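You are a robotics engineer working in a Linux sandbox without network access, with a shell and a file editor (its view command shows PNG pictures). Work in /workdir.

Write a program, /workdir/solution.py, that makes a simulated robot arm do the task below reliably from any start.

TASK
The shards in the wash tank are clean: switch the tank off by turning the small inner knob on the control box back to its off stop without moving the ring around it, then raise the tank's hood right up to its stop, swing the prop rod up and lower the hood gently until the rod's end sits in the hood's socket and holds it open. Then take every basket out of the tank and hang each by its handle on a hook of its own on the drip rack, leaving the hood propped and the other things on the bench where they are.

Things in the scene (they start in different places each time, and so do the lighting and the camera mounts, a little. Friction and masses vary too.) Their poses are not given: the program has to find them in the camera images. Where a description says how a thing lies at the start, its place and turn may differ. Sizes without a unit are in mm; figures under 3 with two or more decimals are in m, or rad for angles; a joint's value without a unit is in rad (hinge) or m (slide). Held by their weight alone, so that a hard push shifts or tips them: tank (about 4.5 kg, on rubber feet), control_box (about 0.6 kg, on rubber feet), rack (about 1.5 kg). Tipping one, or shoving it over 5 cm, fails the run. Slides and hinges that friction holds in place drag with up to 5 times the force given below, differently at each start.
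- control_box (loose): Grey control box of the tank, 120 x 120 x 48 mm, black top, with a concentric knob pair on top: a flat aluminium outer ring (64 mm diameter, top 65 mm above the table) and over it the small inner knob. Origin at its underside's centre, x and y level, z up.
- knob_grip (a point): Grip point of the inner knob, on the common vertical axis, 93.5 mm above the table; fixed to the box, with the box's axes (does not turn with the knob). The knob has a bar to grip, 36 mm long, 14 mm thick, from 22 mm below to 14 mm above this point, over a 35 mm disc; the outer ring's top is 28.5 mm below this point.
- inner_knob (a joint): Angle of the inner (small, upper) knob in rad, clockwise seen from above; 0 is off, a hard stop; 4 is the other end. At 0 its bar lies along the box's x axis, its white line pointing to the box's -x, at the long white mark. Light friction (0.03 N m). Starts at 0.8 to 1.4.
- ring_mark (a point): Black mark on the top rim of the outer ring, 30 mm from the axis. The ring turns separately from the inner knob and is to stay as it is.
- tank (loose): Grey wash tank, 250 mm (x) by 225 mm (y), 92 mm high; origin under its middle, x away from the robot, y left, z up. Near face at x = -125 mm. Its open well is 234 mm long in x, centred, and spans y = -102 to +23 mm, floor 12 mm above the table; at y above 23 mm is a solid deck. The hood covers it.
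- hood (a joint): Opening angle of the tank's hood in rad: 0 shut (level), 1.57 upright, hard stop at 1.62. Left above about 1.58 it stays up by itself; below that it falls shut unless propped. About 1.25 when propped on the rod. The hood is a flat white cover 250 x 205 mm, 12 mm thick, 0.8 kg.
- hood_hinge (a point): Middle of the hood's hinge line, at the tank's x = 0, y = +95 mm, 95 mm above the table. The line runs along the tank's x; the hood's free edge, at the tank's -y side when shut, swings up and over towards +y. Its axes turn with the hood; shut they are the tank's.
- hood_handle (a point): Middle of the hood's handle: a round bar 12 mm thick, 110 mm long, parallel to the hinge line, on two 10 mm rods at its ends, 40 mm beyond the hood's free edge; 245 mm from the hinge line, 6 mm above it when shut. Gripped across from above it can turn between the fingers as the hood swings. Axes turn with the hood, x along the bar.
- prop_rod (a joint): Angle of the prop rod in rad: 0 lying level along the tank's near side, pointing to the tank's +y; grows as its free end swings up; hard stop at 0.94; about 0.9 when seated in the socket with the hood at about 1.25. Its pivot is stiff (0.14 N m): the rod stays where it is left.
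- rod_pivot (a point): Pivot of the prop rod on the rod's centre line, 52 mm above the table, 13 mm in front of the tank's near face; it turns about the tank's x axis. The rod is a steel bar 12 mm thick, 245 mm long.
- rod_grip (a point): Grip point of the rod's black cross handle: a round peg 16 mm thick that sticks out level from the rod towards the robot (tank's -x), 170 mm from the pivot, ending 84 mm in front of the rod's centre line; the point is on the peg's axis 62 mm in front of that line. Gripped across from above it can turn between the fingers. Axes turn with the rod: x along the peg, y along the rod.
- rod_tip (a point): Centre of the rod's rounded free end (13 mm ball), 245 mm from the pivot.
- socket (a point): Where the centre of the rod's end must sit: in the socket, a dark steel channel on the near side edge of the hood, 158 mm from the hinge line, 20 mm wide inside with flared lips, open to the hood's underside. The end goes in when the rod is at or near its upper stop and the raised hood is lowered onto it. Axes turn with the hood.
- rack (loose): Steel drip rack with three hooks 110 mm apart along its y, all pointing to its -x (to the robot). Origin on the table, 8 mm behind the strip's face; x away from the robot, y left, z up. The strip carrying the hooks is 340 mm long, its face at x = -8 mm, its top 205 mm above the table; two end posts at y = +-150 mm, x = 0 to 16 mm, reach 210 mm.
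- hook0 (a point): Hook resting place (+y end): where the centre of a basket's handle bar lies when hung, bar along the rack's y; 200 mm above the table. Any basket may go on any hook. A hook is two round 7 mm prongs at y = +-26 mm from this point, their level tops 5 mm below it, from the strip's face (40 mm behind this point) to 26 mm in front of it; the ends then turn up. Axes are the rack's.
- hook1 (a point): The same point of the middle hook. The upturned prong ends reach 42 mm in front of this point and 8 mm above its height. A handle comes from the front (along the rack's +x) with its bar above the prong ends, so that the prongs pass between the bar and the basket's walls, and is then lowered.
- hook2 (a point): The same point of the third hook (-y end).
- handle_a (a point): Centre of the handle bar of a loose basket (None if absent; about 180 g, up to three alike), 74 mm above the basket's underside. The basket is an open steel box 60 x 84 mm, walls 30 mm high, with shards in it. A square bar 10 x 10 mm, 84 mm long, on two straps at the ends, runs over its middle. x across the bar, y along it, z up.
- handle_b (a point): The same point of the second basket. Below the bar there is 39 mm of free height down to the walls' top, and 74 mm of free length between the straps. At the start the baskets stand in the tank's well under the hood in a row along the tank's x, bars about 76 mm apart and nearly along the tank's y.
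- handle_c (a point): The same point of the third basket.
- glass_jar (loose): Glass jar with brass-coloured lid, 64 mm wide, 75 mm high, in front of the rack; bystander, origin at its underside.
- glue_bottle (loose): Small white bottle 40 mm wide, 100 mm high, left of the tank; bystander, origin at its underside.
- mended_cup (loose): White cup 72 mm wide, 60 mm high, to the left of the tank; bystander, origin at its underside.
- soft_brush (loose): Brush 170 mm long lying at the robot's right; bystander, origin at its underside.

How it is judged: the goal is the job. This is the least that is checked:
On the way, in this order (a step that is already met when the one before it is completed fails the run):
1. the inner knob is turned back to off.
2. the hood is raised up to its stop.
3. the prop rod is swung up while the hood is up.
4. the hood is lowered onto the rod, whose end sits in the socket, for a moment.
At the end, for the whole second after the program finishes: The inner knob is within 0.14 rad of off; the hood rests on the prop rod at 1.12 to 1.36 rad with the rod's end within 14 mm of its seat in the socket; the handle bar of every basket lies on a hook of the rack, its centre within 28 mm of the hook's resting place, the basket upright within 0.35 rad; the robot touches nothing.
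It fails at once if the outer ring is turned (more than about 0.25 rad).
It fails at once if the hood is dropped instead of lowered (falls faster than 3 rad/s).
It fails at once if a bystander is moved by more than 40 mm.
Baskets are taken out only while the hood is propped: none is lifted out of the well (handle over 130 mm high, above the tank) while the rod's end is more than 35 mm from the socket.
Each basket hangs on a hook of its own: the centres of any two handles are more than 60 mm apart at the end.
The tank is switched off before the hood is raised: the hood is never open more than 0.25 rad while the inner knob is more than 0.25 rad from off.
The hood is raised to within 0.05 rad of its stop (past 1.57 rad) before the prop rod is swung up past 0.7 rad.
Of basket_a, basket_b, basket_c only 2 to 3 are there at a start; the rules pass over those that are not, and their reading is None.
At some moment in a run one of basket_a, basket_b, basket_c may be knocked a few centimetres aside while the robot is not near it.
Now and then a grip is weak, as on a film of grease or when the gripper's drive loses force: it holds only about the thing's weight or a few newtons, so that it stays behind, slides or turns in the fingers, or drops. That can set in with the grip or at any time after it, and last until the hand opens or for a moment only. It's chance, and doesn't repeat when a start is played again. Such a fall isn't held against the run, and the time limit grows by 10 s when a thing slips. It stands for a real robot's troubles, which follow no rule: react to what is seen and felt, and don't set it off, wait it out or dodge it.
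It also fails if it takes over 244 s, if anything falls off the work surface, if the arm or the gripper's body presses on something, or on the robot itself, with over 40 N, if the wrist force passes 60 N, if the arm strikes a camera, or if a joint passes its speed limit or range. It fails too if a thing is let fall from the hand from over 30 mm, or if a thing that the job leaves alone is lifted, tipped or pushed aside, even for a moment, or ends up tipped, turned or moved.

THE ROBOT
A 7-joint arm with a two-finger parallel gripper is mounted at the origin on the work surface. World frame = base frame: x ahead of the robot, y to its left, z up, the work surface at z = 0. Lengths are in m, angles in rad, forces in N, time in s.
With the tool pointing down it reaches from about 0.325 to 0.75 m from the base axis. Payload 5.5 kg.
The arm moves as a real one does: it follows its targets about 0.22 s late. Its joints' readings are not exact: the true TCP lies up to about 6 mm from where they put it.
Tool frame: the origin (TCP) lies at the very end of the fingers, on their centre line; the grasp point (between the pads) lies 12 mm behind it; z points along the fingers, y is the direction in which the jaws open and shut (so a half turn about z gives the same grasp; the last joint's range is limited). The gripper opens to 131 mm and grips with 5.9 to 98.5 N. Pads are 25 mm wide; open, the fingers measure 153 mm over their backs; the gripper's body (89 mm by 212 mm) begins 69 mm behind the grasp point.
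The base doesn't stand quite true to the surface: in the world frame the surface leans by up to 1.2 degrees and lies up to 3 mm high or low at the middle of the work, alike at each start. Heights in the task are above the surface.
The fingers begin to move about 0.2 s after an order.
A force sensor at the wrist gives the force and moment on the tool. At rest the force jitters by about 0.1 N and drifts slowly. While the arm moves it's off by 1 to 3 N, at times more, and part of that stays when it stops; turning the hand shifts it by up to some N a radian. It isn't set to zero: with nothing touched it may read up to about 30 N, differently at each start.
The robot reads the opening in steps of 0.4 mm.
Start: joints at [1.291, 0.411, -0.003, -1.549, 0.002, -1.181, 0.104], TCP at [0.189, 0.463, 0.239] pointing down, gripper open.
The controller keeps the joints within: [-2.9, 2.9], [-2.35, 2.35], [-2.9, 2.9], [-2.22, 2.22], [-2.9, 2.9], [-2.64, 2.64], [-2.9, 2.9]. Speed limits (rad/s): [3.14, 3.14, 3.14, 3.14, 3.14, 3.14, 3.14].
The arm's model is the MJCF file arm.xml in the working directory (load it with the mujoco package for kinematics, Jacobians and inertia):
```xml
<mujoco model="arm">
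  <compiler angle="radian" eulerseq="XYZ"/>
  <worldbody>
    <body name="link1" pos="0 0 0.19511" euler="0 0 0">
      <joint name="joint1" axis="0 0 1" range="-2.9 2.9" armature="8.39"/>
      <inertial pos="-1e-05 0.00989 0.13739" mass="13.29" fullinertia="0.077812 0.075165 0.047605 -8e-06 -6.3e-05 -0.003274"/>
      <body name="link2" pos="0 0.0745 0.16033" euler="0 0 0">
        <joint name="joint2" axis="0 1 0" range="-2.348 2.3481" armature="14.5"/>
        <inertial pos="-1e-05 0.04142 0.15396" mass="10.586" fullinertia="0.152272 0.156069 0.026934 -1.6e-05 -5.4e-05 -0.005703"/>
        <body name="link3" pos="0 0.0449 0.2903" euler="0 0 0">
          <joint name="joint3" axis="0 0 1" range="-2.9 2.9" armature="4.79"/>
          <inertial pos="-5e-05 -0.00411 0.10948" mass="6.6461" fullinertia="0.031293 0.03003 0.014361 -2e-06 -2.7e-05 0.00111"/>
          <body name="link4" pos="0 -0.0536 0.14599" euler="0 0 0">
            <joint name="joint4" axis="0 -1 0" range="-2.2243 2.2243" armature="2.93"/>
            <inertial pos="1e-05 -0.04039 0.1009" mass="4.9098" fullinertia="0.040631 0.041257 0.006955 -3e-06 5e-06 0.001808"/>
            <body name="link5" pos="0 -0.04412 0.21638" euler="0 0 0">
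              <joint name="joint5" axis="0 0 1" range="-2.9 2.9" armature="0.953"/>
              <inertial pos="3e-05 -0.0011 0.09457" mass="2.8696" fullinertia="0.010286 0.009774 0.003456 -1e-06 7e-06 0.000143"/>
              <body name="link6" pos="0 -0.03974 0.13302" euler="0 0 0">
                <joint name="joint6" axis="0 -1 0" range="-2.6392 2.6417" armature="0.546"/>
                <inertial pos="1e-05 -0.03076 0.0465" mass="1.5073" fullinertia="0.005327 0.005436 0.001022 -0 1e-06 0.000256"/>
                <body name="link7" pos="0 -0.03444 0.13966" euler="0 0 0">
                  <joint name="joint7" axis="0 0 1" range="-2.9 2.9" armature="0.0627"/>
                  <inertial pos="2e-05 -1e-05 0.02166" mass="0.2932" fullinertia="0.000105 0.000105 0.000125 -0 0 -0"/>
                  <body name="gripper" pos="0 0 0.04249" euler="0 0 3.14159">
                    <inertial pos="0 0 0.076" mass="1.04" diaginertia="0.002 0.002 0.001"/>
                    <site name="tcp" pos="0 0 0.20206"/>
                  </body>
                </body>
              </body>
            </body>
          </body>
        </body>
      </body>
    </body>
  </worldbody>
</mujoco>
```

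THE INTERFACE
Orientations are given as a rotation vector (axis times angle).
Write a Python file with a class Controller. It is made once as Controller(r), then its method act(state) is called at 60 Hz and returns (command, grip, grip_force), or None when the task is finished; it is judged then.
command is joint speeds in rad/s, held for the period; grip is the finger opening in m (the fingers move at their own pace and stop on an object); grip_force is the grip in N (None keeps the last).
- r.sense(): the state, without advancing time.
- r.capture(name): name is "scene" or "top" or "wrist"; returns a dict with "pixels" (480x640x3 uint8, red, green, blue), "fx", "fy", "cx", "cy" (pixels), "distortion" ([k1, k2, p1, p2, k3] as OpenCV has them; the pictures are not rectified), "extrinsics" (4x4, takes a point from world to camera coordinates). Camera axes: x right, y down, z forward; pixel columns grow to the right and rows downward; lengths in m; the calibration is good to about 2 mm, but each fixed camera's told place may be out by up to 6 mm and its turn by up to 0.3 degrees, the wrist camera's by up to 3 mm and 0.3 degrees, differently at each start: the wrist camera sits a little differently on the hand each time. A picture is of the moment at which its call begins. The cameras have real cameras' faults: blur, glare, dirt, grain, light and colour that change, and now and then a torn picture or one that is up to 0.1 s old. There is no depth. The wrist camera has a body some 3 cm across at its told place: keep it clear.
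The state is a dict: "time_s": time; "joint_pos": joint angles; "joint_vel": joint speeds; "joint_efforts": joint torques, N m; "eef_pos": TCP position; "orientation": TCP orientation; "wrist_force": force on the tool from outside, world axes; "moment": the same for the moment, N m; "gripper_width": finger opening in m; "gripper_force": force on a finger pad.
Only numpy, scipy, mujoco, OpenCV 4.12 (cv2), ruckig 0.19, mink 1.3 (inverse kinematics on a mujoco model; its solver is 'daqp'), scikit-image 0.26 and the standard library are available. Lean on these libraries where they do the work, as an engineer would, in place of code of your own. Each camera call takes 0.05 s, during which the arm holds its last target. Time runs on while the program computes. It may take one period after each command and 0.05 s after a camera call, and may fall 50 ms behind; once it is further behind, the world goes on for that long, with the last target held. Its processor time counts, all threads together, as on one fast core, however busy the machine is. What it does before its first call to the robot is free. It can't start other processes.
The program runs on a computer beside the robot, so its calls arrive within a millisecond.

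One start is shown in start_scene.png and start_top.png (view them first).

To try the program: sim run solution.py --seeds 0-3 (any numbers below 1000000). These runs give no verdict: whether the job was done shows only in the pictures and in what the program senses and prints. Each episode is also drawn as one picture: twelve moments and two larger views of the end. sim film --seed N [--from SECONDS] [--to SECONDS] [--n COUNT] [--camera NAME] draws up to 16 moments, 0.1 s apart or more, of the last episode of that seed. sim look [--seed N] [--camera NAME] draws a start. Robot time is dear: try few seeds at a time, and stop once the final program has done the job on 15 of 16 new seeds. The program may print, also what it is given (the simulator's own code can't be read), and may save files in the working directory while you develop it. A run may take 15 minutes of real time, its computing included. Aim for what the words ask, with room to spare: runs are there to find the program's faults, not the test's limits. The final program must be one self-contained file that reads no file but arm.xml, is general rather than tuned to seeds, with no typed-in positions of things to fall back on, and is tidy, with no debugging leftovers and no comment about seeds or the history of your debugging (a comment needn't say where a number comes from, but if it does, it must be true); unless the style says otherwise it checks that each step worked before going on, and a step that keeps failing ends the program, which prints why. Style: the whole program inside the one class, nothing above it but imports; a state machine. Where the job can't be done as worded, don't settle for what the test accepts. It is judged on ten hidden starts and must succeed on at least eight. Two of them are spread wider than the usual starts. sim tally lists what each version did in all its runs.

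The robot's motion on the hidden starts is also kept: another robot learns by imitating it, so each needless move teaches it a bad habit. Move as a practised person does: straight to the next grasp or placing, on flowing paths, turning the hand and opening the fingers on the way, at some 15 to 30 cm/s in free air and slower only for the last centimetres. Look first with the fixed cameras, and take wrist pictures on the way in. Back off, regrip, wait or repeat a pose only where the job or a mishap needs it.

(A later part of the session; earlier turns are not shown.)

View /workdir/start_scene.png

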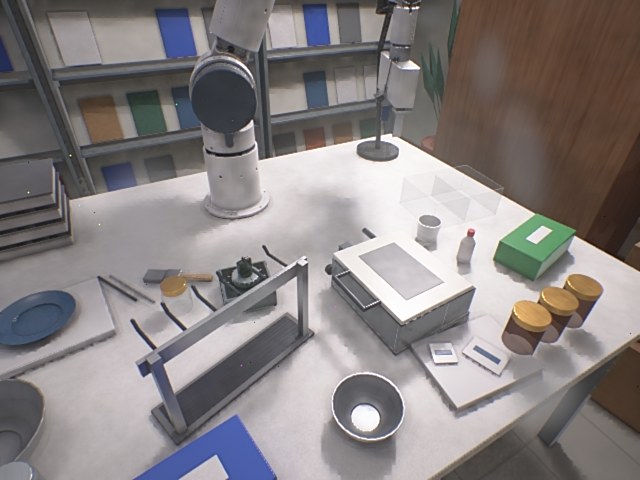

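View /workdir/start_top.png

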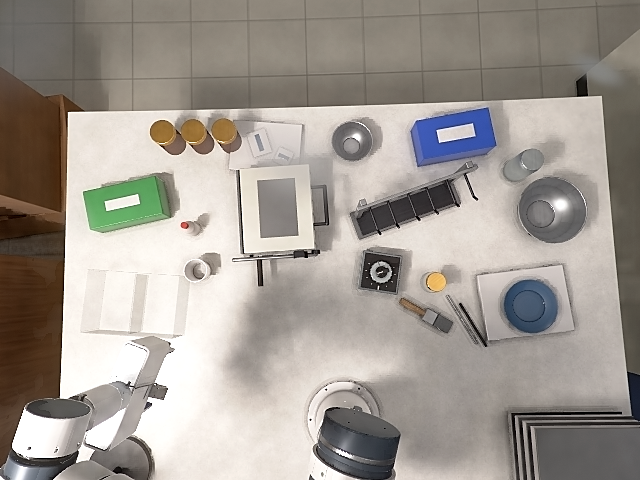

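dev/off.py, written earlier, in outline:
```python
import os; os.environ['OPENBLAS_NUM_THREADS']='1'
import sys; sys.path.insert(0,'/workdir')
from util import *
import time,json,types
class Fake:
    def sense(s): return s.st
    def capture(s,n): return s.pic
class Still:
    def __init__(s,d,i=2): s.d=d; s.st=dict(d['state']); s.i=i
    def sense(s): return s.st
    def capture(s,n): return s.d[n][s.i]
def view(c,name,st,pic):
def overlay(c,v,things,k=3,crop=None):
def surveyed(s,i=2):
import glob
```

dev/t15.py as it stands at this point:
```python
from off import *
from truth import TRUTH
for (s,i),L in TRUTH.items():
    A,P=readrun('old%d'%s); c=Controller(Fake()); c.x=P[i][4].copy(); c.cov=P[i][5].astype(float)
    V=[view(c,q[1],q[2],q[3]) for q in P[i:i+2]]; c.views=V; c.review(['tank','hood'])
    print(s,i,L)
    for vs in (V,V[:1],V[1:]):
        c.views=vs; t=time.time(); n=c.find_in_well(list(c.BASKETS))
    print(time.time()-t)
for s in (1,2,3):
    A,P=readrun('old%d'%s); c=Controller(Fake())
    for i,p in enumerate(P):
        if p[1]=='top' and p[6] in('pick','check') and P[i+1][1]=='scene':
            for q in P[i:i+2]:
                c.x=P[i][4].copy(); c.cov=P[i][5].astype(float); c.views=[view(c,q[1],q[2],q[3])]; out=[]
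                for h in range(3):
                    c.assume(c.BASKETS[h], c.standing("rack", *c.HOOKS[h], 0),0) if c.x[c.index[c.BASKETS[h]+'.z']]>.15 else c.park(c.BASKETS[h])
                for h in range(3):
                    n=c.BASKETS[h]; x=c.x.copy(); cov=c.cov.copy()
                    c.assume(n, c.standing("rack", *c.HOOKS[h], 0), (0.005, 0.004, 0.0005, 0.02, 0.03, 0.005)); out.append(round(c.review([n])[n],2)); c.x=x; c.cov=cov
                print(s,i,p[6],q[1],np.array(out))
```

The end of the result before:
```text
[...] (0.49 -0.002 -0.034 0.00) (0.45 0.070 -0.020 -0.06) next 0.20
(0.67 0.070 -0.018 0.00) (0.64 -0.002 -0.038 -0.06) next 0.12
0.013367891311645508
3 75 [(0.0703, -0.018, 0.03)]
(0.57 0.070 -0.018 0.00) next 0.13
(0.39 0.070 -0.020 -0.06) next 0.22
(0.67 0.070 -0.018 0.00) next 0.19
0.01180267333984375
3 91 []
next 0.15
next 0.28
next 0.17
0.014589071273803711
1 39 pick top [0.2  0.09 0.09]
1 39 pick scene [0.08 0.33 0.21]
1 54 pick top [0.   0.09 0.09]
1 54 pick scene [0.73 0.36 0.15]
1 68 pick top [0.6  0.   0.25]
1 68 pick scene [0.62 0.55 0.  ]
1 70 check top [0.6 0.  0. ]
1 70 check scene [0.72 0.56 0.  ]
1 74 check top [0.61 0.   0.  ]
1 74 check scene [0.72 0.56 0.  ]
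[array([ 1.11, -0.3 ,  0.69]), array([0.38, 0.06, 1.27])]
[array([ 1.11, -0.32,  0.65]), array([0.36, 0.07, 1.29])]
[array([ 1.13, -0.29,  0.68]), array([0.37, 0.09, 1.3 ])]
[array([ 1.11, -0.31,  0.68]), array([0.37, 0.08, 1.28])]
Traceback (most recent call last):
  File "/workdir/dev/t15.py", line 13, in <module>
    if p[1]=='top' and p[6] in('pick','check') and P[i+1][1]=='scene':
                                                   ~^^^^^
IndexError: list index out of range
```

```bash
cd /workdir/dev && sed -i 's/for i,p in enumerate(P):/for i,p in enumerate(P[:-1]):/' t15.py && python t15.py | grep -E "pick|check"
```

```text
1 39 pick top [0.2  0.09 0.09]
1 39 pick scene [0.08 0.33 0.21]
1 54 pick top [0.   0.09 0.09]
1 54 pick scene [0.73 0.36 0.15]
1 68 pick top [0.6  0.   0.25]
1 68 pick scene [0.62 0.55 0.  ]
1 70 check top [0.6 0.  0. ]
1 70 check scene [0.72 0.56 0.  ]
1 74 check top [0.61 0.   0.  ]
1 74 check scene [0.72 0.56 0.  ]
2 39 pick top [0.71 0.6  0.58]
2 39 pick scene [0.32 0.2  0.31]
2 55 pick top [0.78 0.   1.  ]
2 55 pick scene [0.61 0.23 0.25]
2 71 pick top [0.82 0.   0.29]
2 71 pick scene [0.56 0.55 0.33]
2 87 pick top [0.65 0.57 0.62]
2 87 pick scene [0.56 0.43 0.84]
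2 90 check top [0.69 0.66 0.65]
2 90 check scene [0.56 0.43 0.81]
2 94 check top [0.73 0.47 0.62]
2 94 check scene [0.56 0.4  0.81]
3 43 pick top [0.26 0.12 0.16]
3 43 pick scene [0.21 0.21 0.12]
3 59 pick top [0.68 0.   0.  ]
3 59 pick scene [0.71 0.21 0.06]
3 75 pick top [0.62 0.   0.14]
3 75 pick scene [0.58 0.38 0.09]
3 91 pick top [0.67 0.   0.  ]
3 91 pick scene [0.58 0.52 1.  ]
3 94 check top [0.73 0.   0.  ]
3 94 check scene [0.58 0.45 0.82]
3 98 check top [0.73 0.   0.  ]
3 98 check scene [0.58 0.45 0.82]
```

```bash
cd /workdir/dev && cat > t16.py <<'E'
from off import *
ims=[]
for s in (1,2,3):
    A,P=readrun('old%d'%s); c=Controller(Fake())
    for q in [p for p in P if p[6]=='check' and p[1]!='wrist'][:2]:
        c.x=P[-1][4].copy(); c.cov=P[-1][5].astype(float); v=view(c,q[1],q[2],q[3]); c.pose_model(c.x,v.state)
        u=c.project(v,(c.placement('rack')@[-.04,0,.16,1])[None,:3])[0].astype(int); u=np.clip(u,(110,80),(530,400)); cr=(u[0]-110,u[1]-80,u[0]+110,u[1]+80)
        ims+=[overlay(c,v,[],4,cr),overlay(c,v,list(c.BASKETS),4,cr)]
save('dev/o.png',tile([ims[i] for i in (0,2,4,6,8,10,7,11)],2))
E
python t16.py
```

View /workdir/dev/o.png

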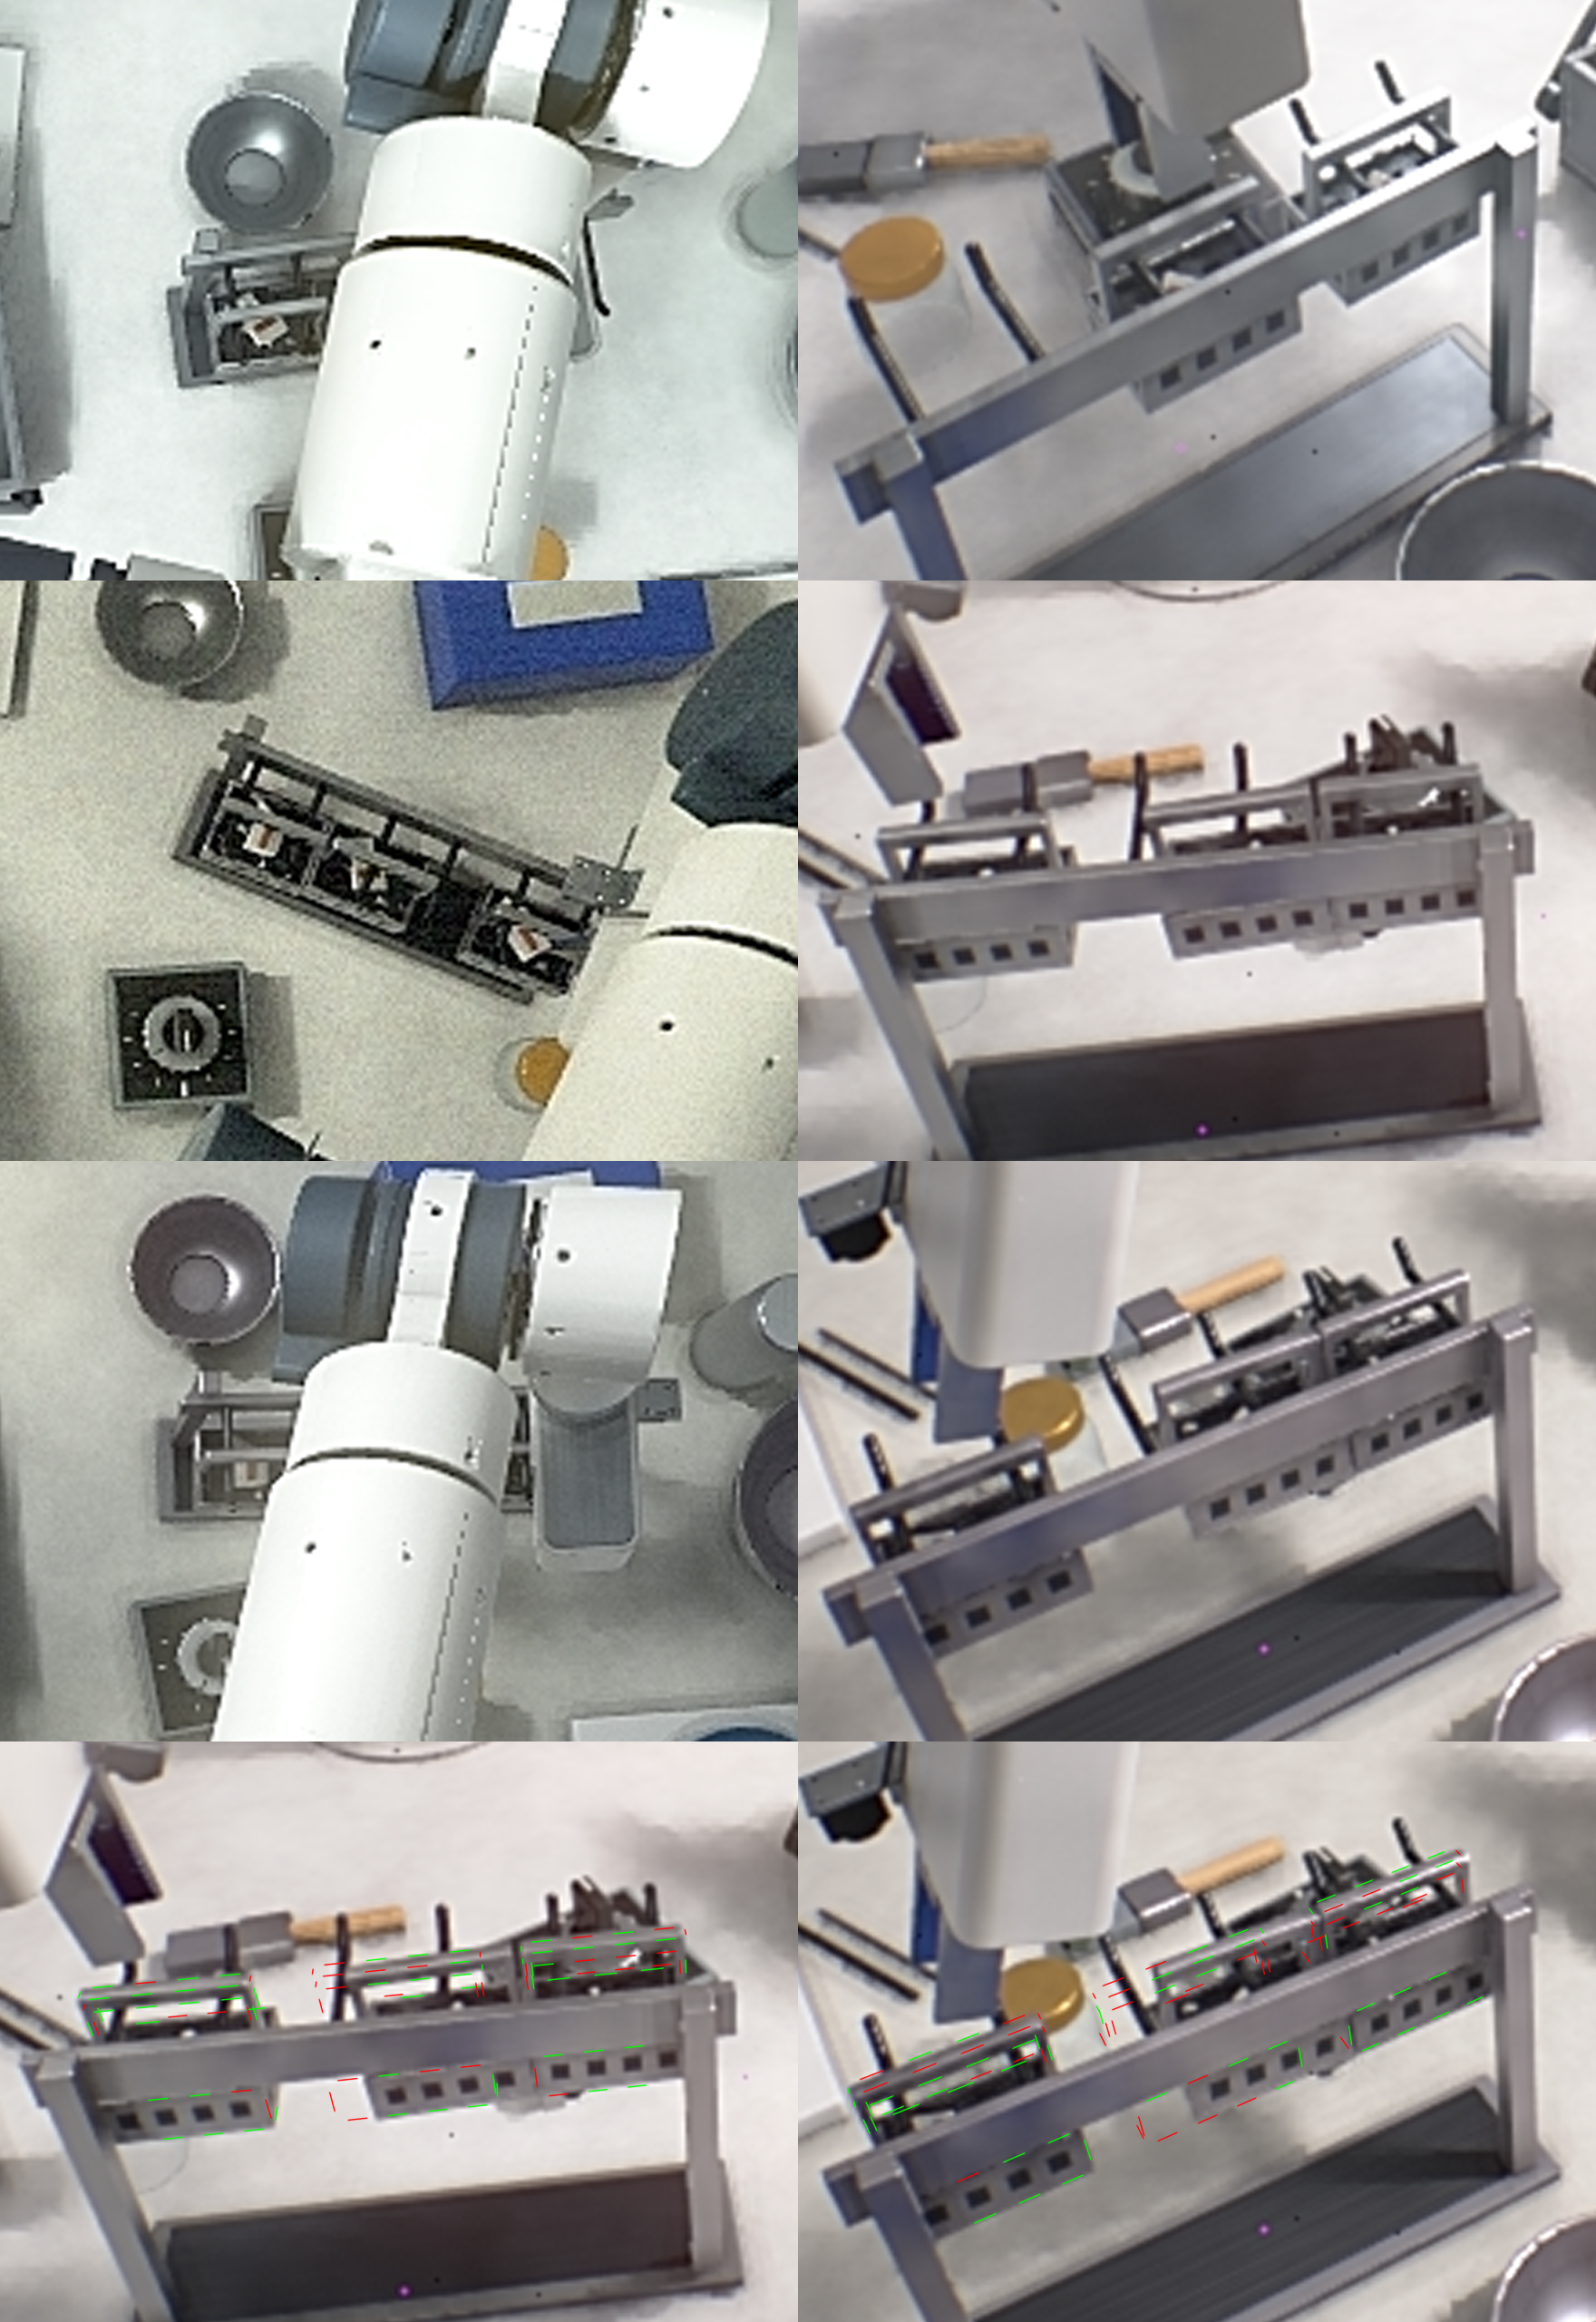

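```bash
cd /workdir/dev && cat > t17.py <<'E'
from off import *
ims=[]
for s in (1,2,3):
    A,P=readrun('old%d'%s); c=Controller(Fake())
    for i,q in enumerate(P[:-1]):
        if q[6]=='hang' and q[1]=='scene' and P[i+1][6]=='hang' and q[4][c.index['held.z']]>-1 and len(ims)<24:
            c.x=P[i+1][4].copy(); v=view(c,q[1],q[2],q[3]); c.pose_model(c.x,v.state); T=c.placement('held'); e=np.linalg.inv(T)@c.placement('scene')[:,3]
            Y,Z=np.meshgrid(np.arange(-.05,.05,.00025),np.arange(-.035,-.085,-.00025))
            im=c.sample(v,v.pixels,np.stack([0*Y+.03*np.sign(e[0]),Y,Z],-1)@T[:3,:3].T+T[:3,3])
            for y in range(-40,41,10): cv2.line(im,(200+4*y,0),(200+4*y,12),(255,0,0))
            for z in range(40,81,10): cv2.line(im,(0,4*(z-35)),(12,4*(z-35)),(255,0,0))
            for y in (-27.75,-9.25,9.25,27.75): cv2.rectangle(im,(int(200+4*(y-4)),4*(55-35)),(int(200+4*(y+4)),4*(63-35)),(0,255,0))
            ims.append(im)
save('dev/o.png',tile(ims,4))
E
python t17.py
```

View /workdir/dev/o.png

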